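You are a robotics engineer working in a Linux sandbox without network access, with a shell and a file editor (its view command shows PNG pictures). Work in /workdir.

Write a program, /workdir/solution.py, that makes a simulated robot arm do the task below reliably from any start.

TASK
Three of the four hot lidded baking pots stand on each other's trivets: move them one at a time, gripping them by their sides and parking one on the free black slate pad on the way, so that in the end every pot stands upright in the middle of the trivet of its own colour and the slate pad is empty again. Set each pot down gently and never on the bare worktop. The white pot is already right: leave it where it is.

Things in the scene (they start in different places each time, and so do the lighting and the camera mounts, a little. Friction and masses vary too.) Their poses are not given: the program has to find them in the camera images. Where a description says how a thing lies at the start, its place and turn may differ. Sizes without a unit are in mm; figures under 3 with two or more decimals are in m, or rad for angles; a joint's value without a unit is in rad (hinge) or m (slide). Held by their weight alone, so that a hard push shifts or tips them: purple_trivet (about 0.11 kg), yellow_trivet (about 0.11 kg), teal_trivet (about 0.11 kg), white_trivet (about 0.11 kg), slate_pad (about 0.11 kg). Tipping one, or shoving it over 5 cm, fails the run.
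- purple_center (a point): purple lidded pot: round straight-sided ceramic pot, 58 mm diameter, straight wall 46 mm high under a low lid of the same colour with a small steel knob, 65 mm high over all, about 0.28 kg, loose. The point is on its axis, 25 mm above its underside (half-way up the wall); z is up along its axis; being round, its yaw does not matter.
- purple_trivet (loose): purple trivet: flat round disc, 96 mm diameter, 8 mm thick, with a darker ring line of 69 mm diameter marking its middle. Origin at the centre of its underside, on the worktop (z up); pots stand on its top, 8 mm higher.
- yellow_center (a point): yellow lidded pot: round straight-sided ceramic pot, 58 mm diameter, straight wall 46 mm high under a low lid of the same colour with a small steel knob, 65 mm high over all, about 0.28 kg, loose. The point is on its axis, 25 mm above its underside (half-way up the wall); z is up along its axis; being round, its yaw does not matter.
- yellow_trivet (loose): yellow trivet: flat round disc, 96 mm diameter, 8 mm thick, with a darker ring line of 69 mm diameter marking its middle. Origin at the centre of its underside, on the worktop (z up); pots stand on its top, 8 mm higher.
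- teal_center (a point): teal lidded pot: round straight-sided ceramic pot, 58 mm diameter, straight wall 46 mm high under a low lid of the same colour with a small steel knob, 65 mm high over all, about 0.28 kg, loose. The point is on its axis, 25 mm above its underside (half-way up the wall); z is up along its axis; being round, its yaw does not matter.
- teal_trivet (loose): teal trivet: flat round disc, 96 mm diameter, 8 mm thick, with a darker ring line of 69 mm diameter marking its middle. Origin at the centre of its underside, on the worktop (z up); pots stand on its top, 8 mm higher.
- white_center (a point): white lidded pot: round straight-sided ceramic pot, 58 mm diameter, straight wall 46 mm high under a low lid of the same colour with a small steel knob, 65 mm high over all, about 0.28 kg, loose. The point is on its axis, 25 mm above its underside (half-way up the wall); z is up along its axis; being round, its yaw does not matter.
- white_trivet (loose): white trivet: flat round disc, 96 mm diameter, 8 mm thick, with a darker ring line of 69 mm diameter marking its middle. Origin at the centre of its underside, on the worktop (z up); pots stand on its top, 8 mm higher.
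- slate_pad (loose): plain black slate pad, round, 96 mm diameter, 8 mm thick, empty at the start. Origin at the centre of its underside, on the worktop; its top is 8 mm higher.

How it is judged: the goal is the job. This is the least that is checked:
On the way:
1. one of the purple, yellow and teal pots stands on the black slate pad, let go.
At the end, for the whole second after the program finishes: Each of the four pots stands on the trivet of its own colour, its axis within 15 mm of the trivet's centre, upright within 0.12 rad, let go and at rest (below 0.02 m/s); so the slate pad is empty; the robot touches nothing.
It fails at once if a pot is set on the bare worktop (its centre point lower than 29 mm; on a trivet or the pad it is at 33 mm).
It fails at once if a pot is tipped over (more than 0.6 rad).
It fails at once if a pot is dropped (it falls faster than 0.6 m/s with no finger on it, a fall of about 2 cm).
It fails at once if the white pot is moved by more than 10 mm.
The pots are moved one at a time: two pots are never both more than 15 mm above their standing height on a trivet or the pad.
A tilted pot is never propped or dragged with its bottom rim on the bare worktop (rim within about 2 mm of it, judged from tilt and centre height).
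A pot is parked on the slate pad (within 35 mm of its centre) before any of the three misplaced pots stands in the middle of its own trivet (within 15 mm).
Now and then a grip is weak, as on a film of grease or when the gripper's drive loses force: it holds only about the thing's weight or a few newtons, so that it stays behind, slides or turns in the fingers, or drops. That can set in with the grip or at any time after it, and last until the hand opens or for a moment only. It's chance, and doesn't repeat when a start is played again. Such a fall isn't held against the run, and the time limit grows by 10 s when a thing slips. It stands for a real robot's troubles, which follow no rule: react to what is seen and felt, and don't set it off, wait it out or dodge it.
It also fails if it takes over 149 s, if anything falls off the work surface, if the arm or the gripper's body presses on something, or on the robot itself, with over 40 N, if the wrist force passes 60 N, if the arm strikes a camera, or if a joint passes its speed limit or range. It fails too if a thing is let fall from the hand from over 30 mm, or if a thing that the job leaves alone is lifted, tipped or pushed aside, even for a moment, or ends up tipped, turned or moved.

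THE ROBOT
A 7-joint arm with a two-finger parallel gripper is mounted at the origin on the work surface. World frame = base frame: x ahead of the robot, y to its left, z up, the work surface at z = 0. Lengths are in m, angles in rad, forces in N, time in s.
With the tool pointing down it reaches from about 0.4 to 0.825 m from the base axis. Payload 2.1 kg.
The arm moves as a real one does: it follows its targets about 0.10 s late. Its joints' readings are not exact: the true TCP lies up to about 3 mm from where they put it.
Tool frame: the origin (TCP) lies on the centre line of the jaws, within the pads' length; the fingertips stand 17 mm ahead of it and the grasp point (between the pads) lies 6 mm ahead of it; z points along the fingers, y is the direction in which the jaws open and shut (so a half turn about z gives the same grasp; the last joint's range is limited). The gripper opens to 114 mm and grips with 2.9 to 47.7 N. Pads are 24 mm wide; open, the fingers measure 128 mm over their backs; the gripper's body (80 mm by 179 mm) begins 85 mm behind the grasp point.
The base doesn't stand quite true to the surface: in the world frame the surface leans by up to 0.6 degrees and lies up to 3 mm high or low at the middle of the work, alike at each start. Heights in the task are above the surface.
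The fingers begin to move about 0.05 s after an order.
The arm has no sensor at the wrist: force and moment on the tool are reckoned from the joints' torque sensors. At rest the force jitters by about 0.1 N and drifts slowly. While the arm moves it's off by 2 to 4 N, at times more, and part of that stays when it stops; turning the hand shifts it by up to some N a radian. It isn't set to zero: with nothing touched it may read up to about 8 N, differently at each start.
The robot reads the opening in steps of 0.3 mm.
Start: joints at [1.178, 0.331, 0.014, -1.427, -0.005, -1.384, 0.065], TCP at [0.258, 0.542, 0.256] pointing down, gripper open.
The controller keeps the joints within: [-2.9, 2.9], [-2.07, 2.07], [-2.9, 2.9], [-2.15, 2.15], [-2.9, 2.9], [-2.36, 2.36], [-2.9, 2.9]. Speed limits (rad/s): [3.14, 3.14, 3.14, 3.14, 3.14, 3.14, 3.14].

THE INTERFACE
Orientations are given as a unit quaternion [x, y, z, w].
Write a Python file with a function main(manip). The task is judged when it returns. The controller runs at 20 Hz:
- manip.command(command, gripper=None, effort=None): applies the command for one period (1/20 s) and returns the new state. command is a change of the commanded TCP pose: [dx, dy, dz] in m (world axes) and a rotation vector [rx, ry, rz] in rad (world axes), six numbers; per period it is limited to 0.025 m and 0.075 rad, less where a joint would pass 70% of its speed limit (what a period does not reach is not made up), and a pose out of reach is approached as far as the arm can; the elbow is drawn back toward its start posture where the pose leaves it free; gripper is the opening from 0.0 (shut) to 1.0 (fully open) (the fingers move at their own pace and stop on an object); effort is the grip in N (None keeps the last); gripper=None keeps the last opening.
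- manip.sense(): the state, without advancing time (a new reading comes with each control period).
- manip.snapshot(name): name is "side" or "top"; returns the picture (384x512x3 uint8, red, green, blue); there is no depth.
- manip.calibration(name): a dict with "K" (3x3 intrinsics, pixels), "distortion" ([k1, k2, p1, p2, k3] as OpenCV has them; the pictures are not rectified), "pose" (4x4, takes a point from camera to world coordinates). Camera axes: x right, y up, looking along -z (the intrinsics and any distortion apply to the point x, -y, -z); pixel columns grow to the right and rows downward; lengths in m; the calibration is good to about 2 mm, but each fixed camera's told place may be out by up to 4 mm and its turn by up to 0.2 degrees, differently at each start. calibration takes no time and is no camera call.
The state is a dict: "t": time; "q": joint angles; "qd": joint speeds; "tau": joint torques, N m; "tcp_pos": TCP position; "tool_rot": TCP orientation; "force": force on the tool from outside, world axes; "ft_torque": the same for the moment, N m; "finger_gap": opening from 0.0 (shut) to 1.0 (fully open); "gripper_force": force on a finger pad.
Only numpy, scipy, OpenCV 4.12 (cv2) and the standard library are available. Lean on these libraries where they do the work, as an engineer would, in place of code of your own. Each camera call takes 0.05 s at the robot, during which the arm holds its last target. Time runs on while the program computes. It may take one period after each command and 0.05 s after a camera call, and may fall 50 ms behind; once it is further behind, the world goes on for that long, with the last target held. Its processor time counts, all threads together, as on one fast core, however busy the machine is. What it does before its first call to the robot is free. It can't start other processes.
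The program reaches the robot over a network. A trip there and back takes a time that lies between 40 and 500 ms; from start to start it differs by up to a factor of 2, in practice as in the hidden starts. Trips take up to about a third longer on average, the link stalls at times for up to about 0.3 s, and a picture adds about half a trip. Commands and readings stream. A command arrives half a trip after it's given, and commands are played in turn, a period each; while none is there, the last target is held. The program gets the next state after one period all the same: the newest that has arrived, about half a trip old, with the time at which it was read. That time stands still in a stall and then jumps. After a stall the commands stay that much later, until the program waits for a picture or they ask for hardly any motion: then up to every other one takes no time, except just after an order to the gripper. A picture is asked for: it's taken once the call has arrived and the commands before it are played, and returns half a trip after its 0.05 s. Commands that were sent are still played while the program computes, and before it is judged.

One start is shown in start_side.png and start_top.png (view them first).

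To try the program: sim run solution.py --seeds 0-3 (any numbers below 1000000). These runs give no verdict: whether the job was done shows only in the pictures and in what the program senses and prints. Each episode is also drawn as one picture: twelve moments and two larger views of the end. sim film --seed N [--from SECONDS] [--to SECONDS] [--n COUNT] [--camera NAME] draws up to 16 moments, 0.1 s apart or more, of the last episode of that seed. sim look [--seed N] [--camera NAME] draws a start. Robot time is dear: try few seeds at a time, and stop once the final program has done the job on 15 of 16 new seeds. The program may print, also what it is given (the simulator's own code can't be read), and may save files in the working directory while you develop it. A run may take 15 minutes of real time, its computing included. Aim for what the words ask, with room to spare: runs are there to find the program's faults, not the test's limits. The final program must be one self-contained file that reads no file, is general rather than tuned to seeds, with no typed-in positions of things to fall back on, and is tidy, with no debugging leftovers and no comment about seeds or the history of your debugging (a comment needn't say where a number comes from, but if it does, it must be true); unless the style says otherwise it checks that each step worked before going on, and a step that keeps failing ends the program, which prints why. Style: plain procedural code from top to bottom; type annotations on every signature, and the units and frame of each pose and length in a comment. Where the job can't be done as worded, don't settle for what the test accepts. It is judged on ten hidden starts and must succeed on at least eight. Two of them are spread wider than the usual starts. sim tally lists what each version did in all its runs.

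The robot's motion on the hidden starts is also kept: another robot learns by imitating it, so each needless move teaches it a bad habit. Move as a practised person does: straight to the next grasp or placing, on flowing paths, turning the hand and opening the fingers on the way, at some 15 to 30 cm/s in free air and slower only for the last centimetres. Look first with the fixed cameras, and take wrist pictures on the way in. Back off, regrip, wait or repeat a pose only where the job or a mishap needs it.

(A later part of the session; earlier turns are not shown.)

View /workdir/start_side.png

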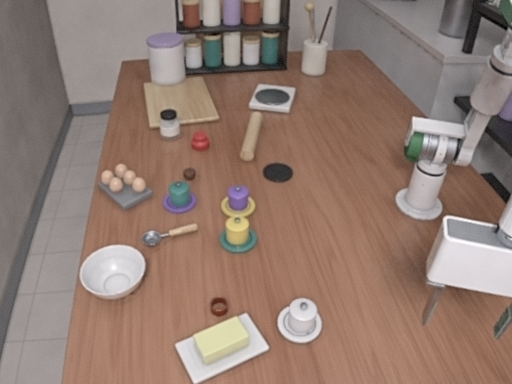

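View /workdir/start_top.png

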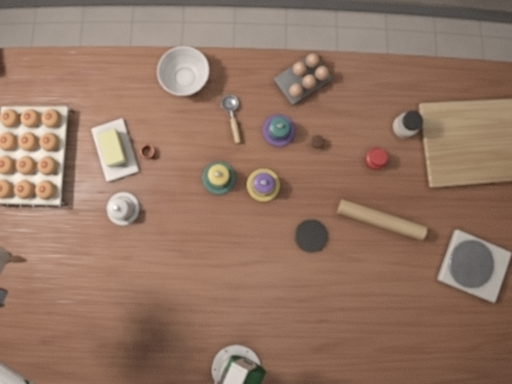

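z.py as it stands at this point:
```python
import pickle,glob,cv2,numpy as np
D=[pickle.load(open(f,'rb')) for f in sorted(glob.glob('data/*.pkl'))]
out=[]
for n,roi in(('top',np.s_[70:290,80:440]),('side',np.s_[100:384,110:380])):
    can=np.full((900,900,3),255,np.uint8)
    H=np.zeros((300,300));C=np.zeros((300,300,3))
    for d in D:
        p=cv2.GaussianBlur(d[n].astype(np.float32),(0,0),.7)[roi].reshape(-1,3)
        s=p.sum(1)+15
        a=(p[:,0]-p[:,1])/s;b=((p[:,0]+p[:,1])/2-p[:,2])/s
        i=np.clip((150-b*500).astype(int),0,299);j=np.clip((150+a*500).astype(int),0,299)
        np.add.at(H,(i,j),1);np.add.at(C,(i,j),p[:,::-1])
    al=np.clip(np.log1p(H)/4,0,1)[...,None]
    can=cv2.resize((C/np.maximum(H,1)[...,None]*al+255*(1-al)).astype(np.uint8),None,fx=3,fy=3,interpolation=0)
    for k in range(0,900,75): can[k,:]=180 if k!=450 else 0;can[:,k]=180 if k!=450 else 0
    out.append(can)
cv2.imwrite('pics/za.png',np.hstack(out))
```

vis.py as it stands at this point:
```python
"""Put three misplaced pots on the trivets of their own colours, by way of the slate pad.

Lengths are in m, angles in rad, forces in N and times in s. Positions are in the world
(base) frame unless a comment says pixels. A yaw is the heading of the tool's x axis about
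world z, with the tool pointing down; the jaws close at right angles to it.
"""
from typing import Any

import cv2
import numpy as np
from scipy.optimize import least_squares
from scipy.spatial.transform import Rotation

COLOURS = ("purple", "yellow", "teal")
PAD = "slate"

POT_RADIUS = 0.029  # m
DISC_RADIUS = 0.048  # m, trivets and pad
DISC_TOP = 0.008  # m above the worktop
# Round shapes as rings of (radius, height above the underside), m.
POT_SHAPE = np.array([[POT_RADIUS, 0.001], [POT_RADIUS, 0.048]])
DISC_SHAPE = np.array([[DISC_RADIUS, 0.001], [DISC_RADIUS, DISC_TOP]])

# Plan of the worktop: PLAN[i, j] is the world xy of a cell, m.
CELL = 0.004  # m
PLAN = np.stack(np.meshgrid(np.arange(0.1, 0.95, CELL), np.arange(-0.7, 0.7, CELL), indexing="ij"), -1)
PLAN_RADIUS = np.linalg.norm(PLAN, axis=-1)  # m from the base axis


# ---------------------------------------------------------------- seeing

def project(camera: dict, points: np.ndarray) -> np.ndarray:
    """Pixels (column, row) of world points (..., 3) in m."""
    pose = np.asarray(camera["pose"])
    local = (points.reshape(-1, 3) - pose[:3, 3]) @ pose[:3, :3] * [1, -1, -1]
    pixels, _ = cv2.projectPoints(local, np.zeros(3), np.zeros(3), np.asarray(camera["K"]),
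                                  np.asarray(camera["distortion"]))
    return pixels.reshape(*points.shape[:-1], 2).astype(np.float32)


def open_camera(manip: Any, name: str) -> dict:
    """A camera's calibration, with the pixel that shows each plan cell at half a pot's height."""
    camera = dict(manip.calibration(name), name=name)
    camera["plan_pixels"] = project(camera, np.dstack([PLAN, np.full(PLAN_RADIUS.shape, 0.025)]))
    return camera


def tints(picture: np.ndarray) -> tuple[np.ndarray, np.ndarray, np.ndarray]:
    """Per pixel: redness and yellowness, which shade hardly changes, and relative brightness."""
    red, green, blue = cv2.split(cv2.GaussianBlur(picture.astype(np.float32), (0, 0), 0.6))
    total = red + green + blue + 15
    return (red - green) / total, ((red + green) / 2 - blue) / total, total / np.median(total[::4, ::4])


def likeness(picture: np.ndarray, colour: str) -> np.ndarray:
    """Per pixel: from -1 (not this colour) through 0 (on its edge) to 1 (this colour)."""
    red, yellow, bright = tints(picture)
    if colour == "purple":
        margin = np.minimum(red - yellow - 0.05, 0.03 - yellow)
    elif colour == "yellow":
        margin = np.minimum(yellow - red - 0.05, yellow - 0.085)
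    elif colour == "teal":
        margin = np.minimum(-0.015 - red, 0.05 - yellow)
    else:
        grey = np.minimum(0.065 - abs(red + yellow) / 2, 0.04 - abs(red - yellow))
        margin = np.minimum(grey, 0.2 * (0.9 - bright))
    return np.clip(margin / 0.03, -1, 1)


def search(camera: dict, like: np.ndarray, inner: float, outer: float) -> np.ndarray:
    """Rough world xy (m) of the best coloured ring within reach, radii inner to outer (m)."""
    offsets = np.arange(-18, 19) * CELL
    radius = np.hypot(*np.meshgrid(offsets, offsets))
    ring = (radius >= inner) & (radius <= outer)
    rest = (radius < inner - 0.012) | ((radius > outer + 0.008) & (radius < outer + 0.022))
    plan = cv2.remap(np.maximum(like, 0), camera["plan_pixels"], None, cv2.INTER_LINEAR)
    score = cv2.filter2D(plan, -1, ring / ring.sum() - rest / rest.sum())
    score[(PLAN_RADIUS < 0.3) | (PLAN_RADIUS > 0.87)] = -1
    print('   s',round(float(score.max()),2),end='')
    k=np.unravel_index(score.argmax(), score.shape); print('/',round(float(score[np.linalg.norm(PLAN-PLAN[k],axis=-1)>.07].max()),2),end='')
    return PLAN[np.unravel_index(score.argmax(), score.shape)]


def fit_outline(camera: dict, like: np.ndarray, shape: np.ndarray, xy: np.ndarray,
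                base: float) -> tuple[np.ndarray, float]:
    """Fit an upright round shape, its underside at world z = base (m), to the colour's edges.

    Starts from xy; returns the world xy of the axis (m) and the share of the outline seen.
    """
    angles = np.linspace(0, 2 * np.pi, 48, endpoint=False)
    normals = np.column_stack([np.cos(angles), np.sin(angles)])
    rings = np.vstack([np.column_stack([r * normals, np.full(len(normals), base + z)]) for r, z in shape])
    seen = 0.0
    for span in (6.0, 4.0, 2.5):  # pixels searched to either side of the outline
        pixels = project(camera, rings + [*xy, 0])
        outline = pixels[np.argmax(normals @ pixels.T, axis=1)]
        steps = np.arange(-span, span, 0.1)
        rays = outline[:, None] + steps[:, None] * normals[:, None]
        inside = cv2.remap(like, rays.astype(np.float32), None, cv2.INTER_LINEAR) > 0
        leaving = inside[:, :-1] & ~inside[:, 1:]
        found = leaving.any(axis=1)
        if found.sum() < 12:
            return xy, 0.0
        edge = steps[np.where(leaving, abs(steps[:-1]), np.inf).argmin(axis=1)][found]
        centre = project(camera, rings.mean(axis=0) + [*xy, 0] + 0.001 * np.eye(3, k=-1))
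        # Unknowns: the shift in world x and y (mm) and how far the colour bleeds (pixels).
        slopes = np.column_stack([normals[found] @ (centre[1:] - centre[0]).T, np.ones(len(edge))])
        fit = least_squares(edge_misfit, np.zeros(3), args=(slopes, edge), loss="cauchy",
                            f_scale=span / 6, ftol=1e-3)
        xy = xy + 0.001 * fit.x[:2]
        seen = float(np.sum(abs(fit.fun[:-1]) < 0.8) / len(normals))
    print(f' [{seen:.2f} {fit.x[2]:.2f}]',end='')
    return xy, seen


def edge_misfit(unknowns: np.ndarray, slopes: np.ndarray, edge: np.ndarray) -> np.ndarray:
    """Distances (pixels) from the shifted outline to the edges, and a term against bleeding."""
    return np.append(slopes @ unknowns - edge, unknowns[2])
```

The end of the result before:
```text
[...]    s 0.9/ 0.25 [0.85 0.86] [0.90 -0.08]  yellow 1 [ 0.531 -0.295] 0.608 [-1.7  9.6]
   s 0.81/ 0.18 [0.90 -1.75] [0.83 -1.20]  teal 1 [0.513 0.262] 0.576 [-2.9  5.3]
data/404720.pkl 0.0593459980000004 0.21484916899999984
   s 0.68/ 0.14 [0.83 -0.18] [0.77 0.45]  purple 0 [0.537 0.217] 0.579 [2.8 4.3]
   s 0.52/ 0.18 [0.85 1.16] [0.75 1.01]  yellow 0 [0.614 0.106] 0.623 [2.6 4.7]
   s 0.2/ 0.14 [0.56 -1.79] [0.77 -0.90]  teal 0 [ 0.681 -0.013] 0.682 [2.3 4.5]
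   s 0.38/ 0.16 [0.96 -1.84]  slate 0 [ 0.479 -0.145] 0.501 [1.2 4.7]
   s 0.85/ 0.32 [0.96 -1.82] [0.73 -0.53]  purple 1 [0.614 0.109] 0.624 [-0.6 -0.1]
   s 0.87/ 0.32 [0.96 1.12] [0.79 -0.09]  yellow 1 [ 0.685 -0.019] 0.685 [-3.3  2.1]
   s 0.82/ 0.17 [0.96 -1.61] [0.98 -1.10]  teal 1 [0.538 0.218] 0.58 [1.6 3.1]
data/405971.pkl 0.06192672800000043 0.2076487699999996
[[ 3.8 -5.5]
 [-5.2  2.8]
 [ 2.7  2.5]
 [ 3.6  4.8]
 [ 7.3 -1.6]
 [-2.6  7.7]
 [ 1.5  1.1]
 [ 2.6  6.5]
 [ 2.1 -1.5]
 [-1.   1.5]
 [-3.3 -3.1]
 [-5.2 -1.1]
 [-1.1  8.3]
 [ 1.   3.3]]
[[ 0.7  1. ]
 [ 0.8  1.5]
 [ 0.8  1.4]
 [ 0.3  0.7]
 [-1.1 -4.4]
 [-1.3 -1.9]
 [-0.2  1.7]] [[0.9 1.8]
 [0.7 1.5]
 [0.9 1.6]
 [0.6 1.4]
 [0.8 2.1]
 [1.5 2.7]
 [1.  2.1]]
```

```bash
cd /workdir; cat > z.py <<'E'
import pickle,glob,time,io,contextlib
from vis import *
class M:
    def __init__(s,d): s.d=d
    def calibration(s,n): return s.d['c'+n]
rows=[];txt={'top':[],'side':[]}
for k,f in enumerate(sorted(glob.glob('data/*.pkl'))):
  d=pickle.load(open(f,'rb'))
  with contextlib.redirect_stdout(io.StringIO()):
    C={n:open_camera(M(d),n) for n in('top','side')};row=[]
    for n in C:
        T=np.dstack(tints(d[n]));T[...,2]=d[n].sum(2)/1000
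        pl=cv2.remap(T,C[n]['plan_pixels'],None,1)
        s=str((np.median(pl[(PLAN_RADIUS>.4)&(PLAN_RADIUS<.75)&(abs(PLAN[...,1])<.35)],0)*1000).astype(int))
        for c in COLOURS+(PAD,):
            xy=search(C['top'],likeness(d['top'],c),0,.046 if c==PAD else .027)
            s+=f' {c} '+str((np.median(pl[np.linalg.norm(PLAN-xy,axis=-1)<.02],0)*1000).astype(int))
            u=project(C[n],np.array([*xy,.025]))
            row.append(cv2.resize(cv2.getRectSubPix(d[n],(50,50),tuple(map(float,u.round()))),None,fx=5,fy=5,interpolation=0))
        txt[n].append(s)
    if k in(0,3,4,12,13): rows.append(np.hstack(row))
for n in txt: print('\n'.join(txt[n]));print()
cv2.imwrite('pics/za.png',np.vstack(rows)[...,::-1])
E
python3 z.py
```

View /workdir/pics/za.png

```text
[108 114 382] purple [ 56 -61 407] yellow [ 40 131 474] teal [-81 -15 359] slate [ 17  25 237]
[109 119 380] purple [ 58 -64 438] yellow [ 41 127 497] teal [-78 -16 370] slate [ 18  22 240]
[ 99 104 373] purple [ 56 -67 425] yellow [ 42 131 509] teal [-81 -21 369] slate [ 18  18 227]
[105 115 364] purple [ 62 -64 382] yellow [ 43 134 470] teal [-74 -14 344] slate [ 20  26 205]
[107 124 379] purple [ 59 -58 419] yellow [ 41 129 519] teal [-77 -11 367] slate [ 20  28 201]
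[105 119 362] purple [ 61 -56 393] yellow [ 46 138 491] teal [-80 -10 331] slate [ 23  31 230]
[ 97 110 325] purple [ 55 -72 357] yellow [ 39 131 417] teal [-87 -22 326] slate [ 14  20 228]
[110 125 328] purple [ 62 -67 354] yellow [ 46 139 420] teal [-88 -19 305] slate [ 21  24 162]
[106 116 369] purple [ 53 -65 415] yellow [ 39 130 491] teal [-84 -19 354] slate [ 15  18 253]
[ 94 108 367] purple [ 57 -66 415] yellow [ 41 129 510] teal [-84 -20 375] slate [ 17  23 226]
[ 99 112 341] purple [ 53 -65 362] yellow [ 40 128 458] teal [-79 -18 346] slate [ 16  24 178]
[ 97 107 343] purple [ 52 -53 373] yellow [ 40 129 433] teal [-56  -5 339] slate [ 33  36 195]
[109 115 344] purple [ 60 -67 349] yellow [ 43 131 426] teal [-61  -7 331] slate [ 40  41 199]
[106 124 328] purple [ 64 -47 323] yellow [ 48 130 378] teal [-54   0 272] slate [ 43  49 212]

[101 101 380] purple [ 69 -90 354] yellow [ 48 148 436] teal [-102  -40  319] slate [  5  -3 196]
[103 108 364] purple [ 60 -93 461] yellow [ 43 141 499] teal [-103  -41  349] slate [ 10   0 215]
[ 85  94 364] purple [  51 -105  485] yellow [ 35 138 523] teal [-93 -35 351] slate [ 16   9 213]
[ 96 101 353] purple [ 61 -95 413] yellow [ 35 131 535] teal [-89 -33 350] slate [ 32  24 202]
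[ 94 106 383] purple [ 58 -80 472] yellow [ 41 132 540] teal [-79 -26 367] slate [ 54  52 191]
[ 90 101 381] purple [ 56 -94 474] yellow [ 34 131 568] teal [-88 -32 371] slate [ 29  22 224]
[ 91 100 379] purple [  64 -105  435] yellow [ 39 141 527] teal [-107  -45  422] slate [  6  -1 214]
[ 98 111 385] purple [ 60 -97 455] yellow [ 37 134 567] teal [-104  -38  403] slate [ 43  39 170]
[ 98 107 348] purple [  67 -100  406] yellow [ 34 136 532] teal [-111  -42  302] slate [  7   1 240]
[ 85  96 378] purple [  63 -110  435] yellow [ 31 128 587] teal [-108  -48  441] slate [  4  -1 195]
[ 92  98 372] purple [ 72 -91 382] yellow [ 44 141 506] teal [-85 -31 378] slate [ 39  27 192]
[ 93 100 333] purple [  67 -101  354] yellow [ 40 142 436] teal [-104  -42  317] slate [ 11   5 148]
[ 93 100 384] purple [ 61 -78 417] yellow [ 43 139 470] teal [-74 -26 413] slate [ 59  57 245]
[ 93 107 365] purple [  65 -101  314] yellow [ 45 144 424] teal [-102  -38  289] slate [ 22  15 177]
```

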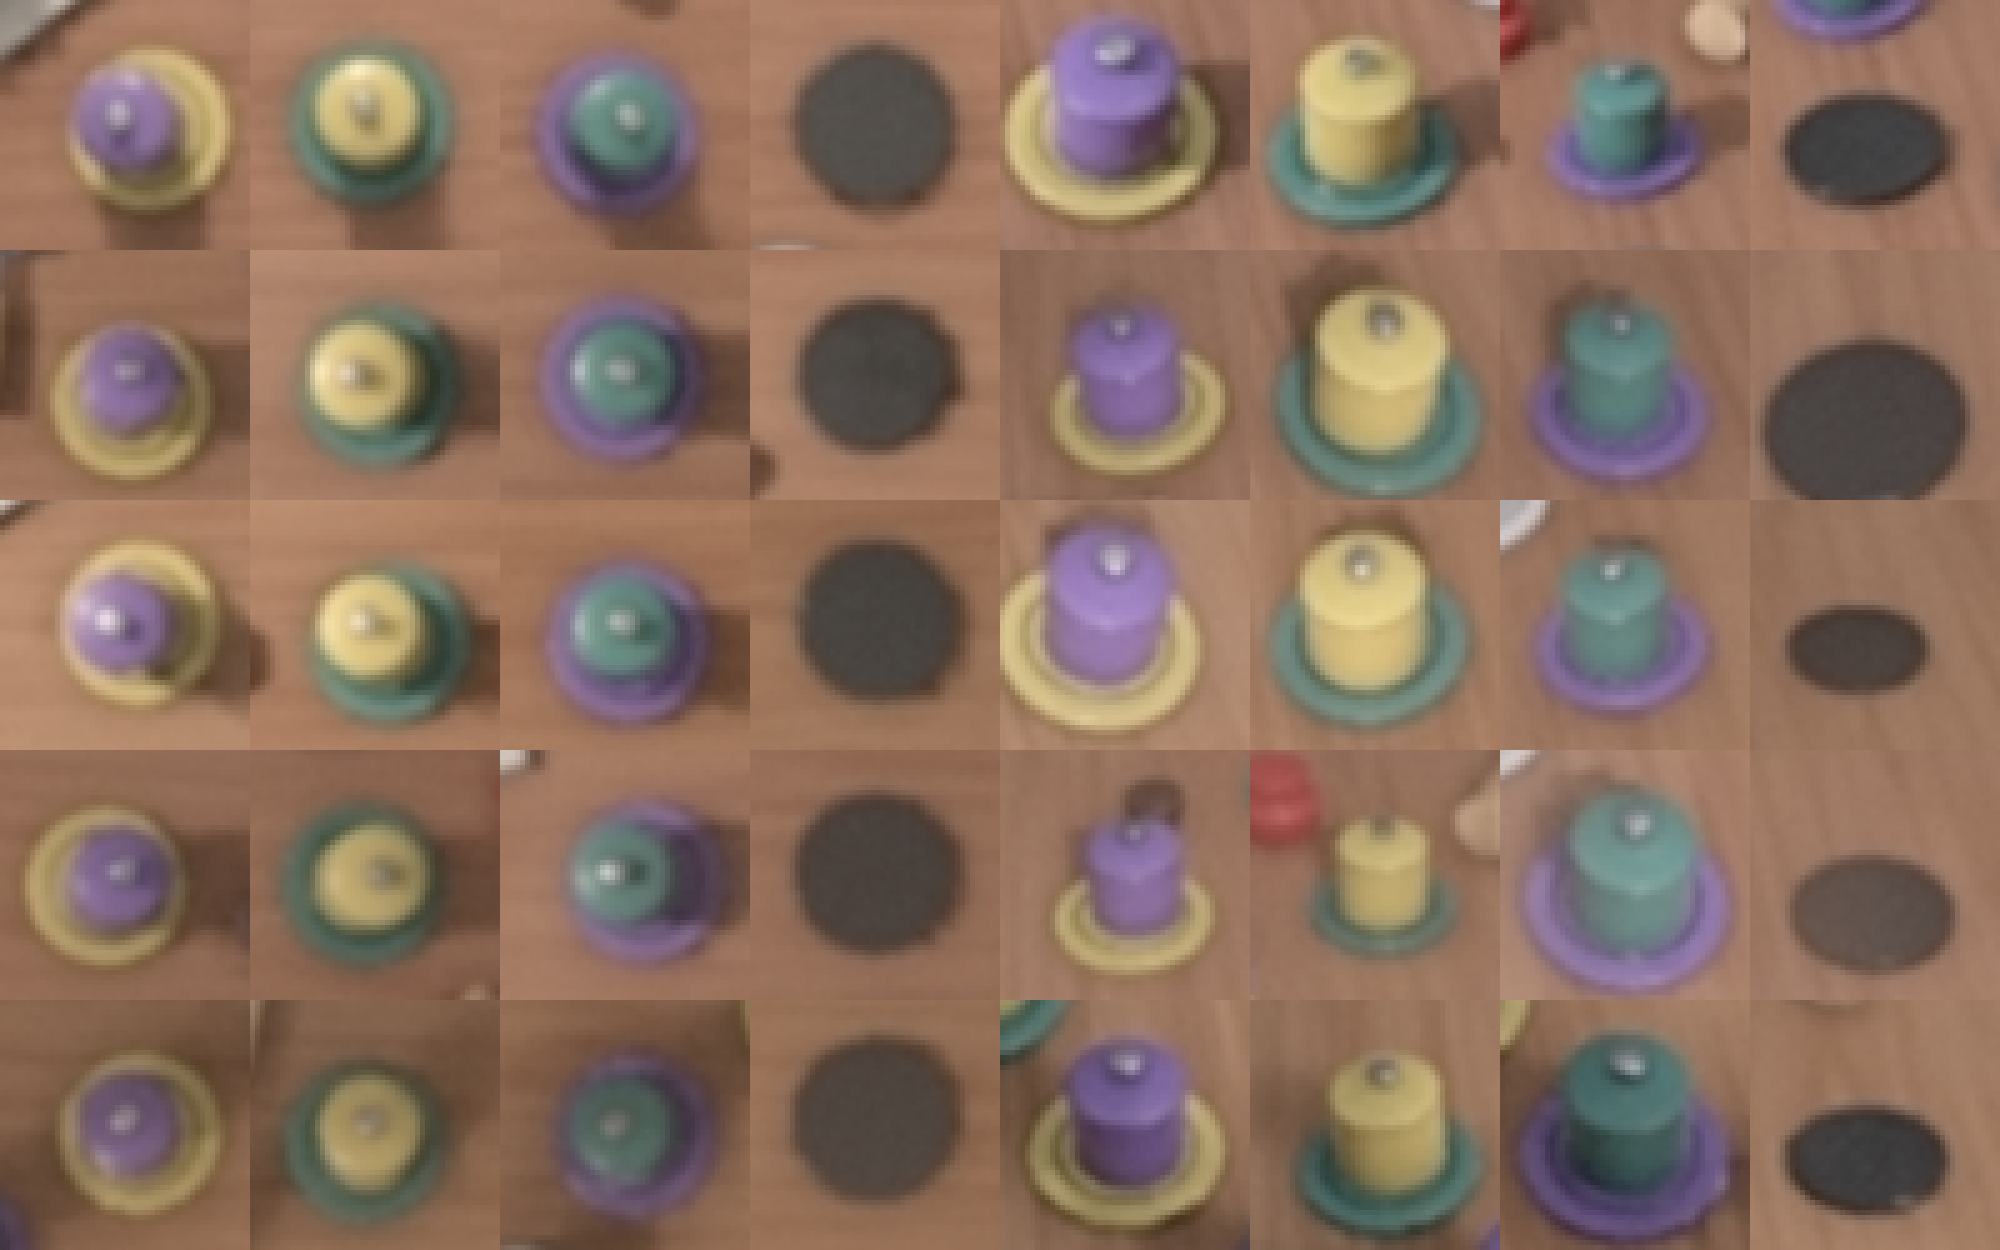

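```bash
cd /workdir; python3 - <<'E'
s=open('vis.py').read()
i=s.index('def tints')
s=s[:i]+'''def analyse(camera: dict, picture: np.ndarray) -> dict:
    """A view: the picture and, per colour, a map from -1 (not it) through 0 (its edge) to 1."""
    smooth = cv2.GaussianBlur(picture.astype(np.float32), (0, 0), 0.6)
    r, g, b = cv2.split(smooth)
    total = r + g + b + 15
    red, yellow = (r - g) / total, ((r + g) / 2 - b) / total  # shade hardly changes these
    bright = total / np.median(total[::4, ::4])
    margins = {
        "purple": [red - yellow - 0.04, 0.04 - yellow],
        "yellow": [yellow - red - 0.05, yellow - 0.085],
        "teal": [yellow - red - 0.02, 0.02 - red, 0.055 - yellow],
        PAD: [0.088 - abs(red + yellow) / 2, 0.04 - abs(red - yellow), 0.2 * (0.88 - bright)],
    }
    likeness = {name: np.clip(np.min(margin, axis=0) / 0.03, -1, 1) for name, margin in margins.items()}
    return {"camera": camera, "picture": smooth, "likeness": likeness}


def search(view: dict, colour: str, inner: float, outer: float) -> np.ndarray:
    """Per plan cell: how well it fits as the middle of a coloured ring of these radii (m)."""
    offsets = np.arange(-18, 19) * CELL
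    radius = np.hypot(*np.meshgrid(offsets, offsets))
    ring = (radius >= inner) & (radius <= outer)
    rest = (radius < inner - 0.012) | ((radius > outer + 0.008) & (radius < outer + 0.022))
    plan = sample(np.maximum(view["likeness"][colour], 0), view["camera"]["plan_pixels"])
    score = cv2.filter2D(plan, -1, ring / ring.sum() - rest / rest.sum())
    return np.where((PLAN_RADIUS > 0.3) & (PLAN_RADIUS < 0.87), score, -1)


def sample(image: np.ndarray, pixels: np.ndarray) -> np.ndarray:
    """The image's values at a grid of pixels (column, row)."""
    return cv2.remap(image, pixels.astype(np.float32), None, cv2.INTER_LINEAR)


def edge_misfit(unknowns: np.ndarray, slopes: np.ndarray, edges: np.ndarray) -> np.ndarray:
    """Distances (pixels) from the shifted outline to the edges, and a term against growth."""
    return np.append(slopes @ unknowns - edges, 2 * unknowns[2])


def fit_outline(view: dict, colour: str, shape: np.ndarray, xy: np.ndarray,
                base: float) -> tuple[np.ndarray, float]:
    """Fit an upright round shape, its underside at world z = base (m), to the colour's edges.

    Starts from xy; returns the world xy of the axis (m) and the share of the outline seen.
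    """
    angles = np.linspace(0, 2 * np.pi, 48, endpoint=False)
    normals = np.column_stack([np.cos(angles), np.sin(angles)])
    rings = np.vstack([np.column_stack([r * normals, np.full(len(normals), base + z)]) for r, z in shape])
    for span in (7.0, 4.0, 3.5):  # pixels searched to either side of the outline
        pixels = project(view["camera"], rings + [*xy, 0])
        outline = pixels[np.argmax(normals @ pixels.T, axis=1)]
        steps = np.arange(-span, span, 0.1)
        rays = outline[:, None] + steps[:, None] * normals[:, None]
        inside = sample(view["likeness"][colour], rays) > 0
        leaving = inside[:, :-1] & ~inside[:, 1:]
        found = leaving.any(axis=1)
        if found.sum() < len(normals) / 4:
            return xy, 0.0
        # The edge is the steepest change close to where the colour ends.
        ends = steps[np.where(leaving, abs(steps[:-1]), np.inf).argmin(axis=1)]
        half = 0.7 * normals[:, None]
        change = np.linalg.norm(sample(view["picture"], rays + half) - sample(view["picture"], rays - half), axis=2)
        edges = steps[np.argmax(change * (abs(steps - ends[:, None]) < 1.6), axis=1)][found]
        # Unknowns: the shift in world x and y (mm) and the outline's growth (pixels).
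        centre = project(view["camera"], rings.mean(axis=0) + [*xy, 0] + 0.001 * np.eye(3, k=-1))
        slopes = np.column_stack([normals[found] @ (centre[1:] - centre[0]).T, np.ones(len(edges))])
        fit = least_squares(edge_misfit, np.zeros(3), args=(slopes, edges), loss="cauchy",
                            f_scale=span / 7, ftol=1e-3)
        xy = xy + 0.001 * fit.x[:2]
    print(f' [{np.sum(abs(fit.fun[:-1]) < 0.8) / len(normals):.2f} {fit.x[2]:.2f}]',end='')
    return xy, float(np.sum(abs(fit.fun[:-1]) < 0.8) / len(normals))
'''
s=s.replace('[[POT_RADIUS, 0.001], [POT_RADIUS, 0.048]]','[[POT_RADIUS, 0.002], [POT_RADIUS + 0.001, 0.049]]')
open('vis.py','w').write(s)
E
cat > tv.py <<'E'
import pickle,glob,time
from vis import *
class M:
    def __init__(s,d): s.d=d
    def calibration(s,n): return s.d['c'+n]
R=[]
for f in sorted(glob.glob('data/*.pkl')):
    d=pickle.load(open(f,'rb'));t=time.process_time()
    vt,vs=[analyse(open_camera(M(d),n),d[n]) for n in('top','side')];t1=time.process_time()
    r=[]
    for c,sh in [(c,0) for c in COLOURS+(PAD,)]+[(c,1) for c in COLOURS]:
        sc=search(vt,c,0 if sh or c==PAD else .036,.027 if sh else .046)
        xy=PLAN[np.unravel_index(sc.argmax(),sc.shape)]
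        print(c,sh,'%.2f/%.2f'%(sc.max(),sc[np.linalg.norm(PLAN-xy,axis=-1)>.07].max()),end='')
        a,_=fit_outline(vt,c,POT_SHAPE if sh else DISC_SHAPE,xy,.008*sh)
        b,_=fit_outline(vs,c,POT_SHAPE if sh else DISC_SHAPE,a,.008*sh)
        print(' ',((b-a)*1000).round(1)); r.append((b-a)*1000)
    r=np.array(r);R.append(r)
import sys
R=np.array(R);R-=R.mean(1,keepdims=True);print(R.mean(0).round(1),R.std(0).round(1),file=sys.stderr)
Q=R[:,[4,5,6]]-R[:,[1,2,0]];print('pot-trivet',Q.mean(0).round(1),Q.std(0).round(1),t1-t,time.process_time()-t1,file=sys.stderr)
E
python3 tv.py | sort
```

```text
purple 0 0.69/0.15 [0.48 0.15] [0.75 -0.63]  [-1.5  9.7]
purple 0 0.71/0.17 [0.52 -0.16] [0.50 -0.52]  [2.2 4.4]
purple 0 0.72/0.15 [0.60 -0.02] [0.73 -0.42]  [-4.7 -1.8]
purple 0 0.75/0.15 [0.60 -0.42] [0.73 -0.11]  [-4.5  3.2]
purple 0 0.75/0.15 [0.81 0.38] [0.69 -0.47]  [2.2 5.4]
purple 0 0.75/0.15 [0.83 -0.32] [0.83 -0.50]  [-1.7  9.1]
purple 0 0.76/0.15 [0.73 -0.42] [0.73 -0.19]  [-0.6  3.4]
purple 0 0.80/0.15 [0.90 -0.32] [0.83 -0.34]  [ 2.4 -6.5]
purple 0 0.82/0.15 [0.94 -0.40] [0.81 -0.47]  [ 7.4 -2.3]
purple 0 0.84/0.17 [0.77 -0.09] [0.67 -0.05]  [-5.   2.7]
purple 0 0.87/0.18 [0.77 -0.27] [0.71 -0.04]  [ 2.2 -3.5]
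purple 0 0.95/0.14 [0.88 -0.23] [0.83 -0.56]  [1.6 5.2]
purple 0 0.95/0.15 [0.81 -0.35] [0.71 -0.25]  [4.5 2.5]
purple 0 0.96/0.17 [0.96 -0.38] [0.85 -0.24]  [2.5 0.2]
purple 1 0.86/0.34 [0.67 -2.32] [0.90 -0.72]  [-7.5 -3.6]
purple 1 0.88/0.41 [0.60 -1.72] [1.00 -0.77]  [ 7.  -5.3]
purple 1 0.89/0.38 [0.73 0.01] [0.94 -0.63]  [-4.   2.1]
purple 1 0.90/0.40 [0.65 -0.85] [0.94 -0.55]  [4.4 1.5]
purple 1 0.91/0.34 [0.71 -0.75] [1.00 -0.79]  [2.  5.2]
purple 1 0.92/0.35 [0.71 -1.32] [0.85 -0.80]  [-0.1 -8.7]
purple 1 0.93/0.46 [0.85 -1.22] [0.92 -0.66]  [-4.3 -1. ]
purple 1 0.94/0.38 [0.71 -1.38] [0.98 -0.74]  [-7.3  9.4]
purple 1 0.95/0.34 [0.60 -0.66] [0.88 -0.36]  [1.6 0.3]
purple 1 0.95/0.42 [0.75 -0.51] [0.81 -0.55]  [-1.5  3.1]
purple 1 0.96/0.34 [0.67 -1.16] [0.96 -0.85]  [-0.5  7.1]
purple 1 0.96/0.37 [0.69 -0.88] [0.98 -1.01]  [ 0.8 10.1]
purple 1 0.96/0.41 [0.56 -1.41] [0.96 -0.64]  [-3.3 12. ]
purple 1 0.97/0.37 [0.69 0.15] [0.92 -0.40]  [0.8 2.7]
slate 0 0.79/0.37 [1.00 0.11] [0.98 -0.30]  [1.7 6.6]
slate 0 0.82/0.42 [1.00 0.11] [1.00 -0.25]  [ 0.2 10.5]
slate 0 0.84/0.31 [0.96 -0.02] [1.00 -0.50]  [ 3.3 11.6]
slate 0 0.86/0.43 [1.00 -0.10] [1.00 -0.45]  [ 3.9 10.3]
slate 0 0.87/0.22 [1.00 0.22] [1.00 -0.39]  [-3.6  0.6]
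slate 0 0.87/0.38 [1.00 0.12] [1.00 -0.36]  [8.9 1. ]
slate 0 0.87/0.42 [0.98 0.33] [0.83 0.07]  [2.5 4.6]
slate 0 0.88/0.32 [1.00 0.11] [1.00 -0.45]  [-0.9 10.7]
slate 0 0.89/0.37 [1.00 0.02] [1.00 -0.29]  [-4.6  6.1]
slate 0 0.90/0.41 [1.00 0.24] [0.96 -0.27]  [ 4.4 -1.9]
slate 0 0.91/0.24 [0.98 0.33] [0.98 -0.22]  [2.9 4.7]
slate 0 0.93/0.42 [0.92 0.29] [1.00 -0.16]  [-1.8 -0.7]
slate 0 0.94/0.45 [0.81 0.42] [0.90 -0.31]  [-0.4  7.3]
slate 0 0.95/0.33 [1.00 0.49] [1.00 0.08]  [4.6 7.2]
teal 0 0.29/0.14 [0.46 0.16] [0.46 0.09]  [4.3 3.8]
teal 0 0.44/0.16 [0.56 0.46] [0.65 -0.14]  [ 1.9 14. ]
teal 0 0.46/0.14 [0.48 0.70] [0.71 -0.88]  [-3.5  2.7]
teal 0 0.49/0.16 [0.48 -0.01] [0.54 0.10]  [-5.7  2.6]
teal 0 0.50/0.16 [0.48 0.32] [0.67 0.39]  [-3.6 -0.7]
teal 0 0.50/0.16 [0.56 0.03] [0.56 -0.12]  [1.9 1.9]
teal 0 0.52/0.14 [0.54 0.19] [0.73 -0.15]  [ 6.  -4.3]
teal 0 0.52/0.15 [0.54 0.38] [0.67 -0.23]  [ 3.4 -6.3]
teal 0 0.53/0.14 [0.54 0.22] [0.71 -0.89]  [0.1 4.7]
teal 0 0.53/0.19 [0.65 -0.07] [0.54 -0.47]  [-5.7  2.3]
teal 0 0.55/0.16 [0.54 0.24] [0.69 -0.06]  [1.8 2.1]
teal 0 0.55/0.21 [0.50 0.09] [0.67 -0.64]  [ 3.3 -0.3]
teal 0 0.57/0.15 [0.67 0.84] [0.62 -0.36]  [-1.3  3.1]
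teal 0 0.58/0.14 [0.56 0.66] [0.71 -0.49]  [0.2 0.1]
teal 1 0.60/0.22 [0.88 -1.88] [0.69 -1.23]  [-4.1  1.6]
teal 1 0.61/0.32 [0.94 -1.88] [0.77 -1.01]  [-8.5 -0.8]
teal 1 0.65/0.28 [0.65 -1.90] [0.81 -1.09]  [-2.8 -1.7]
teal 1 0.68/0.33 [1.00 -2.19] [0.77 -0.79]  [-4.3  1.2]
teal 1 0.69/0.23 [0.77 -1.74] [0.79 -1.74]  [ 0.4 -1.6]
teal 1 0.71/0.33 [0.92 -0.97] [0.67 -1.52]  [ 2.8 -0.3]
teal 1 0.73/0.36 [0.94 -1.50] [0.62 -1.84]  [-1.3 -5.4]
teal 1 0.74/0.26 [0.88 -0.85] [0.73 -1.62]  [0.8 2.4]
teal 1 0.75/0.29 [0.92 -1.16] [0.67 -1.39]  [ 2.6 -8.9]
teal 1 0.77/0.29 [0.85 -1.71] [0.75 -1.29]  [-7.2 -4.9]
teal 1 0.77/0.29 [0.88 -1.26] [0.73 -1.27]  [ 5.4 -2.9]
teal 1 0.77/0.33 [0.71 -1.62] [0.56 -0.97]  [-7.1  4. ]
teal 1 0.79/0.24 [0.83 -1.82] [0.62 -1.38]  [-0.1 -6.6]
teal 1 0.83/0.26 [0.90 -1.70] [0.69 -1.86]  [-3.5  7. ]
yellow 0 0.47/0.18 [0.71 -0.25] [0.77 -0.50]  [-0.5  8.3]
yellow 0 0.49/0.17 [0.65 -0.03] [0.75 -0.29]  [2.4 3.1]
yellow 0 0.49/0.18 [0.58 -0.32] [0.73 -0.49]  [-5.8 -1. ]
yellow 0 0.52/0.17 [0.71 -0.17] [0.73 -0.23]  [ 3.4 -6.4]
yellow 0 0.52/0.18 [0.85 -0.18] [0.73 -0.25]  [1.9 3.9]
yellow 0 0.52/0.19 [0.73 -0.27] [0.77 -0.47]  [4.6 7.3]
yellow 0 0.52/0.20 [0.81 -0.17] [0.77 -0.35]  [1.6 7. ]
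yellow 0 0.53/0.20 [1.00 -0.19] [0.75 -0.50]  [-2.3  8.1]
yellow 0 0.54/0.19 [0.67 -0.17] [0.73 -0.37]  [ 7.4 -1.9]
yellow 0 0.54/0.20 [1.00 -0.06] [0.77 -0.16]  [-2.1 -0.6]
yellow 0 0.55/0.17 [0.75 -0.06] [0.75 -0.10]  [ 2.8 -2.2]
yellow 0 0.55/0.18 [0.79 -0.08] [0.75 -0.19]  [-3.9 -5.9]
yellow 0 0.55/0.18 [1.00 -0.18] [0.77 -0.38]  [-4.7 -2.1]
yellow 0 0.72/0.15 [1.00 0.01] [0.75 -0.32]  [2.7 0.9]
yellow 1 0.81/0.41 [0.75 -0.87] [0.79 -0.55]  [-1.   0.3]
yellow 1 0.82/0.21 [0.85 -0.33] [0.94 -0.62]  [-3.1  4.9]
yellow 1 0.84/0.39 [0.85 -0.66] [1.00 -0.55]  [3.3 2.9]
yellow 1 0.86/0.28 [0.83 -0.33] [0.90 -0.46]  [3.4 5. ]
yellow 1 0.87/0.32 [0.88 -0.02] [0.88 -0.54]  [-1.  6.]
yellow 1 0.87/0.34 [0.83 -0.06] [0.96 -0.33]  [-3.4 -0.3]
yellow 1 0.87/0.38 [0.94 -0.70] [0.83 -0.54]  [ 3.4 -3.8]
yellow 1 0.88/0.26 [0.92 -0.52] [1.00 -0.19]  [-3.  2.]
yellow 1 0.88/0.34 [0.85 -0.67] [1.00 -0.42]  [ 6.5 -0.7]
yellow 1 0.89/0.15 [0.75 -0.34] [0.90 -0.43]  [-5.3  1.4]
yellow 1 0.90/0.25 [0.92 -0.22] [0.96 -0.47]  [-0.3 10.4]
yellow 1 0.90/0.32 [0.83 -0.05] [0.96 -0.43]  [-4.5  6. ]
yellow 1 0.92/0.24 [0.94 -0.42] [0.85 -0.37]  [1.3 2.8]
yellow 1 0.93/0.37 [0.81 -0.25] [0.98 -0.34]  [3.2 3.8]
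[[ 0.5  0.1]
 [ 0.5 -0.9]
 [ 0.2 -0.4]
 [ 1.5  3.4]
 [-0.8  0.3]
 [-0.   0.7]
 [-1.9 -3.4]] [[0.6 1.9]
 [0.6 1.9]
 [1.4 2.3]
 [0.7 1.9]
 [1.7 2.7]
 [1.4 1.7]
 [1.6 2.8]]
pot-trivet [[-1.4  1.2]
 [-0.3  1.1]
 [-2.4 -3.5]] [[2.  2.8]
 [2.  2. ]
 [1.5 2.4]] 0.0507508510000001 0.1505011509999994
```

```bash
cd /workdir; python3 - <<'E'
s=open('vis.py').read()
i=s.index("        # The edge is the steepest");j=s.index("        # Unknowns: the shift")
s=s[:i]+'''        ends = steps[np.where(leaving, abs(steps[:-1]), np.inf).argmin(axis=1)]
        edges = ends[found]
        for _ in range(2):
            edges = edges + blend_middle(view, outline[found] + edges[:, None] * normals[found], normals[found])
'''+s[j:]
s=s.replace('def edge_misfit','''def blend_middle(view: dict, pixels: np.ndarray, normals: np.ndarray) -> np.ndarray:
    """How far (pixels) along each normal the colours on the two sides of an edge mix evenly."""
    steps = np.linspace(-W, W, 41)
    colours = sample(view["picture"], pixels[:, None] + steps[:, None] * normals[:, None])
    shares = colours @ np.linalg.pinv(colours[:, [0, -1]])
    return steps[0] + np.ptp(steps) * np.mean(shares[..., 0] > shares[..., 1], axis=1)


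def edge_misfit''').replace('CELL = ','import os;W=float(os.environ.get("W",2.5))\nCELL = ')
s=s.replace('[yellow - red - 0.02, 0.02 - red, 0.055 - yellow]','[yellow - 2 * red - 0.03, 0.02 - red, 0.055 - yellow]')
open('vis.py','w').write(s)
E
for w in 2 2.5 3.2; do W=$w python3 tv.py >/dev/null; done;  python3 tv.py 2>/dev/null| sort | awk 'NR%2'
```

```text
purple 0 0.69/0.15 [0.77 0.02] [0.77 -0.03]  [-1.5  6.7]
purple 0 0.72/0.15 [0.81 0.12] [0.79 0.12]  [-2.4 -1. ]
purple 0 0.75/0.15 [0.94 0.01] [0.83 -0.02]  [-0.4 10.2]
purple 0 0.76/0.15 [0.90 0.15] [0.79 0.21]  [-0.2  4.1]
purple 0 0.82/0.15 [1.00 0.09] [0.81 0.09]  [ 8.5 -0.4]
purple 0 0.87/0.18 [1.00 0.01] [0.85 0.04]  [ 2.9 -5.7]
purple 0 0.95/0.15 [1.00 0.12] [0.83 0.01]  [4.6 4.1]
purple 1 0.86/0.34 [1.00 -1.57] [0.85 -0.63]  [-5.2 -4. ]
purple 1 0.89/0.38 [1.00 -0.78] [0.98 -0.62]  [-4.7 -1.9]
purple 1 0.91/0.34 [0.94 -1.48] [0.90 -0.77]  [0.8 2.7]
purple 1 0.93/0.46 [1.00 -1.21] [0.85 -0.53]  [-2.8 -5.6]
purple 1 0.95/0.34 [0.98 -1.39] [0.92 -0.39]  [1.7 0.9]
purple 1 0.96/0.34 [0.94 -1.41] [1.00 -0.62]  [2.5 6.6]
purple 1 0.96/0.41 [1.00 -1.19] [1.00 -0.71]  [-1.2  8.9]
slate 0 0.79/0.37 [0.94 -1.60] [0.83 -0.19]  [-3.9 -1. ]
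slate 0 0.84/0.31 [0.88 -1.70] [0.81 1.99]  [3.1 8.3]
slate 0 0.87/0.22 [0.90 -1.21] [0.85 2.44]  [-5.7 -0.2]
slate 0 0.87/0.42 [1.00 -1.08] [1.00 -0.87]  [2.  0.1]
slate 0 0.89/0.37 [0.88 -1.09] [0.92 -0.81]  [-5.9 -0.8]
slate 0 0.91/0.24 [0.98 -0.82] [0.85 -0.30]  [ 1.5 -1.8]
slate 0 0.94/0.45 [0.94 -0.29] [0.75 1.16]  [-1.9  0.1]
teal 0 0.29/0.15 [0.58 -0.04] [0.77 -0.20]  [1.1 3.5]
teal 0 0.46/0.15 [0.67 0.01] [0.77 -0.42]  [-3.2  3.3]
teal 0 0.49/0.16 [0.69 0.01] [0.75 -0.34]  [2.8 1.8]
teal 0 0.52/0.14 [0.67 0.08] [0.77 -0.33]  [ 7.5 -1.2]
teal 0 0.53/0.15 [0.71 0.08] [0.75 -0.38]  [2.8 3.7]
teal 0 0.55/0.16 [0.65 0.15] [0.81 -0.08]  [2.4 2.9]
teal 0 0.57/0.15 [0.71 0.15] [0.77 -0.16]  [-1.6  2.4]
teal 1 0.85/0.22 [1.00 -1.34] [0.85 -1.05]  [-2.9  3.8]
teal 1 0.88/0.23 [0.98 -1.26] [1.00 -1.17]  [1.5 2.2]
teal 1 0.92/0.33 [1.00 -0.63] [0.88 -0.84]  [-2.4  0.8]
teal 1 0.94/0.26 [1.00 -0.64] [0.96 -0.95]  [3.2 7.6]
teal 1 0.95/0.29 [1.00 -1.09] [0.98 -0.97]  [-5.  -2.5]
teal 1 0.96/0.29 [1.00 -0.84] [1.00 -0.94]  [ 3.  -3.1]
teal 1 0.97/0.24 [1.00 -1.05] [0.88 -1.26]  [ 2.6 -2.9]
yellow 0 0.47/0.18 [0.73 -0.38] [0.77 -0.31]  [0.3 8.2]
yellow 0 0.49/0.18 [0.58 -0.05] [0.73 -0.38]  [-5.5 -1.1]
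yellow 0 0.52/0.18 [0.85 -0.44] [0.67 -0.31]  [2.6 4.7]
yellow 0 0.52/0.20 [0.81 -0.45] [0.77 -0.34]  [2.7 6.5]
yellow 0 0.54/0.19 [0.67 -0.18] [0.73 -0.32]  [ 7.4 -1.2]
yellow 0 0.55/0.17 [0.73 -0.21] [0.71 -0.12]  [ 3.  -2.8]
yellow 0 0.55/0.18 [1.00 -0.11] [0.77 -0.20]  [-4.3 -1.7]
yellow 1 0.81/0.41 [0.94 -0.93] [1.00 -0.56]  [3.6 3.4]
yellow 1 0.84/0.39 [0.69 0.31] [1.00 -0.58]  [2.3 2.2]
yellow 1 0.87/0.32 [0.69 0.75] [0.96 -0.57]  [-2.1  5.9]
yellow 1 0.87/0.38 [0.90 -0.57] [0.98 -0.64]  [ 6.8 -3.3]
yellow 1 0.88/0.34 [0.77 0.01] [0.96 -0.41]  [7.1 1.1]
yellow 1 0.90/0.25 [0.73 0.85] [0.98 -0.47]  [-1.1 12.9]
yellow 1 0.92/0.24 [0.67 0.80] [0.92 -0.43]  [1.2 6. ]
[[ 0.7  0.7]
 [ 0.8  0.3]
 [ 0.   0.1]
 [-0.8 -1.9]
 [-0.3 -1.5]
 [-0.1  1.8]
 [-0.4  0.5]] [[0.9 1.9]
 [0.9 1.9]
 [1.  2. ]
 [2.4 2.8]
 [1.  1.9]
 [1.4 2.9]
 [1.2 2.2]]
pot-trivet [[-1.1 -1.8]
 [-0.1  1.7]
 [-1.1 -0.2]] [[1.  1.7]
 [2.  2.6]
 [1.  1.6]] 0.06969722300000036 0.1703370660000001
[[ 0.7  0.6]
 [ 0.9 -0.3]
 [-0.1 -0.2]
 [-1.  -2.2]
 [-0.2 -1. ]
 [ 0.1  2.2]
 [-0.5  0.8]] [[1.1 2. ]
 [0.8 1.7]
 [1.  1.9]
 [2.6 2.8]
 [1.1 1.9]
 [1.4 2.7]
 [1.3 2.5]]
pot-trivet [[-1.1 -0.7]
 [ 0.2  2.4]
 [-1.2  0.1]] [[1.  1.6]
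 [2.  2.2]
 [1.2 2.1]] 0.06363243799999996 0.15464085999999977
[[ 0.7  0.7]
 [ 1.1 -0.1]
 [-0.2 -0.3]
 [-0.6 -3.3]
 [-0.2 -0.5]
 [ 0.   2.5]
 [-0.9  1.1]] [[1.  2.1]
 [0.8 1.8]
 [1.  1.8]
 [2.5 3.7]
 [1.1 2.2]
 [1.6 2.9]
 [1.4 2.9]]
pot-trivet [[-1.3 -0.4]
 [ 0.2  2.8]
 [-1.6  0.4]] [[1.2 2.1]
 [2.1 2.3]
 [1.5 2.7]] 0.044753869 0.1241577610000002
```

```bash
cd /workdir; python3 - <<'E'
s=open('vis.py').read()
s=s.replace("    shares = colours @","    if colour == PAD:  # grey has no hue of its own, so let brightness count too\n        colours = np.dstack([colours, np.full(colours.shape[:2], 255)])\n    shares = colours @")
s=s.replace("def blend_middle(view: dict,","def blend_middle(view: dict, colour: str,").replace("blend_middle(view, outl","blend_middle(view, colour, outl")
s=s.replace('[[POT_RADIUS, 0.002], [POT_RADIUS + 0.001, 0.049]]','[[0.026, 0.002], [0.0285, 0.049]]')
s=s.replace("[yellow - red - 0.05, yellow - 0.085]","[yellow - red - 0.05, yellow - 0.085, red + 0.01]")
s=s.replace('''2 * unknowns[2])''','''np.full(8, unknowns[2]))''').replace('fit.fun[:-1]','fit.fun[:len(edges)]')
# later passes refine from the model outline
s=s.replace("edges = ends[found]\n","edges = ends[found] * (span > 3.6)\n").replace("(7.0, 4.0, 3.5)","(7.0, 4.0, 3.5, 3.0)")
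open('vis.py','w').write(s)
E
for w in 2 2.5; do W=$w python3 tv.py >/dev/null; done;  W=2 python3 tv.py 2>/dev/null| sort | grep -E 'yellow 1|slate'
```

```text
slate 0 0.79/0.37 [1.00 0.35] [0.98 -0.18]  [0.8 8. ]
slate 0 0.82/0.42 [1.00 0.29] [1.00 -0.16]  [ 0.3 11.2]
slate 0 0.84/0.31 [0.96 0.05] [1.00 -0.41]  [ 3.3 11.5]
slate 0 0.86/0.43 [0.96 0.06] [1.00 -0.29]  [ 4.1 10.8]
slate 0 0.87/0.22 [0.98 0.20] [1.00 -0.27]  [-3.4  0.6]
slate 0 0.87/0.38 [0.98 0.19] [1.00 -0.25]  [9.2 1.8]
slate 0 0.87/0.42 [0.96 0.42] [0.81 0.07]  [3.2 5.6]
slate 0 0.88/0.32 [1.00 0.15] [1.00 -0.32]  [-0.6 10.9]
slate 0 0.89/0.37 [0.98 0.22] [1.00 -0.18]  [-4.7  7.3]
slate 0 0.90/0.41 [1.00 0.32] [1.00 -0.17]  [ 5.2 -1.8]
slate 0 0.91/0.24 [1.00 0.33] [1.00 -0.12]  [3. 5.]
slate 0 0.93/0.42 [1.00 0.26] [1.00 -0.16]  [-1.7 -0.6]
slate 0 0.94/0.45 [0.96 0.36] [0.94 -0.22]  [-0.2  7.7]
slate 0 0.95/0.33 [1.00 0.40] [1.00 -0.16]  [3.4 7.7]
yellow 1 0.81/0.41 [0.98 -0.14] [1.00 0.09]  [4.8 5.5]
yellow 1 0.82/0.21 [0.75 -0.05] [0.98 0.08]  [-0.5 10.8]
yellow 1 0.83/0.39 [0.85 -0.19] [0.98 0.08]  [5.8 9.2]
yellow 1 0.85/0.28 [0.90 -0.03] [0.98 0.06]  [ 4.7 12.2]
yellow 1 0.86/0.38 [0.96 0.00] [0.98 0.06]  [ 8.2 -1.1]
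yellow 1 0.87/0.32 [0.69 0.10] [0.96 0.05]  [ 0.  10.6]
yellow 1 0.87/0.34 [0.71 0.21] [0.96 0.07]  [-2.2  1.2]
yellow 1 0.88/0.26 [0.81 -0.12] [0.88 0.07]  [1.5 7.7]
yellow 1 0.88/0.34 [0.83 0.36] [1.00 0.11]  [7.4 1.6]
yellow 1 0.89/0.15 [0.83 0.35] [0.96 0.07]  [-3.6  7.1]
yellow 1 0.90/0.25 [0.79 -0.07] [1.00 0.00]  [3.3 7.5]
yellow 1 0.90/0.32 [0.81 0.16] [1.00 0.05]  [-1.9  7.3]
yellow 1 0.91/0.24 [0.83 -0.15] [0.98 0.08]  [6.2 0.6]
yellow 1 0.93/0.37 [0.79 0.06] [1.00 0.13]  [4.  5.1]
[[-0.1 -1.1]
 [-0.3 -2.5]
 [-0.8 -2. ]
 [ 0.6  2.9]
 [-0.1 -0.8]
 [ 1.7  2.9]
 [-0.9  0.6]] [[0.8 1.8]
 [0.5 1.7]
 [0.8 1.9]
 [0.6 1.4]
 [0.6 1.9]
 [1.5 2.1]
 [1.4 2.2]]
pot-trivet [[ 0.1  1.7]
 [ 2.5  4.9]
 [-0.8  1.8]] [[0.7 1.1]
 [1.8 2.7]
 [1.3 2.1]] 0.07755921399999988 0.24689311199999953
[[-0.1 -1.3]
 [-0.1 -2.6]
 [-0.8 -2.1]
 [ 0.6  2.8]
 [-0.  -0.6]
 [ 1.6  3.1]
 [-1.2  0.6]] [[0.9 1.8]
 [0.6 1.8]
 [0.9 1.9]
 [0.6 1.3]
 [0.7 2. ]
 [1.6 2.3]
 [1.5 2.5]]
pot-trivet [[ 0.   2. ]
 [ 2.4  5.2]
 [-1.1  1.8]] [[0.8 1.2]
 [2.1 2.7]
 [1.5 2.6]] 0.07186419599999994 0.2520950439999998
```

```bash
cd /workdir; python3 - <<'E'
s=open('vis.py').read()
s=s.replace("    if colour == PAD:  # grey has no hue of its own, so let brightness count too\n        colours = np.dstack([colours, np.full(colours.shape[:2], 255)])\n","    colours = np.dstack([colours, np.full(colours.shape[:2], float(os.environ['KK']))])\n")
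s=s.replace("[[DISC_RADIUS, 0.001]","[[DISC_RADIUS, float(os.environ['ZZ'])]").replace("import cv2","import cv2,os")
open('vis.py','w').write(s)
E
sed -i 's/print(R.mean(0).round(1),R.std(0).round(1)/print(R.mean(0).round(1).T,"\\n",R.std(0).round(1).T/; s/Q.mean(0).round(1),Q.std(0).round(1)/Q.mean(0).round(1).ravel(),Q.std(0).round(1).ravel()/' tv.py
for k in 15 30 60 255; do echo k $k >&2; ZZ=0.002 KK=$k W=2 python3 tv.py >/dev/null; done
```

```text
k 15
[[ 0.2  0.  -0.4 -0.7  0.   1.7 -0.8]
 [ 0.2 -1.1 -0.5 -2.5  0.1  2.4  1.4]] 
 [[0.8 0.5 0.8 0.6 0.7 1.1 1.3]
 [1.8 1.7 1.9 1.4 1.9 2.  2.5]]
pot-trivet [-0.   1.1  2.1  2.9 -1.1  1.1] [0.6 1.1 1.3 2.  1.2 2.3] 0.06873973899999974 0.22924488300000068
k 30
[[ 0.2 -0.  -0.4  0.2  0.   1.  -1.1]
 [-0.4 -1.5 -1.   1.6 -0.3  0.8  0.8]] 
 [[0.7 0.5 0.6 0.7 0.7 0.9 1.4]
 [1.8 1.6 1.8 1.3 1.9 1.8 2.6]]
pot-trivet [ 0.1  1.2  1.4  1.8 -1.3  1.2] [0.5 1.2 0.7 1.1 1.3 2.6] 0.07154294800000027 0.22871039599999943
k 60
[[ 0.3  0.  -0.2  1.   0.1  0.4 -1.5]
 [-0.9 -1.7 -1.1  3.1 -0.   0.   0.6]] 
 [[0.6 0.6 0.6 0.7 0.7 0.8 1.7]
 [1.8 1.6 1.8 1.4 2.1 1.6 3. ]]
pot-trivet [ 0.   1.7  0.6  1.1 -1.9  1.5] [0.6 1.4 0.5 0.9 1.7 3.2] 0.06400042000000017 0.19912906499999927
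k 255
[[ 0.2  0.2  0.2  1.3  0.1  0.3 -2.3]
 [-1.9 -2.  -0.7  3.2  0.4 -0.4  1.4]] 
 [[0.9 0.7 1.  0.9 1.2 1.1 1.6]
 [2.4 1.6 2.9 1.7 3.  1.5 3.7]]
pot-trivet [-0.1  2.4  0.1  0.3 -2.5  3.3] [1.5 2.7 1.2 2.4 2.  4.3] 0.06721139799999953 0.22492763300000007
```

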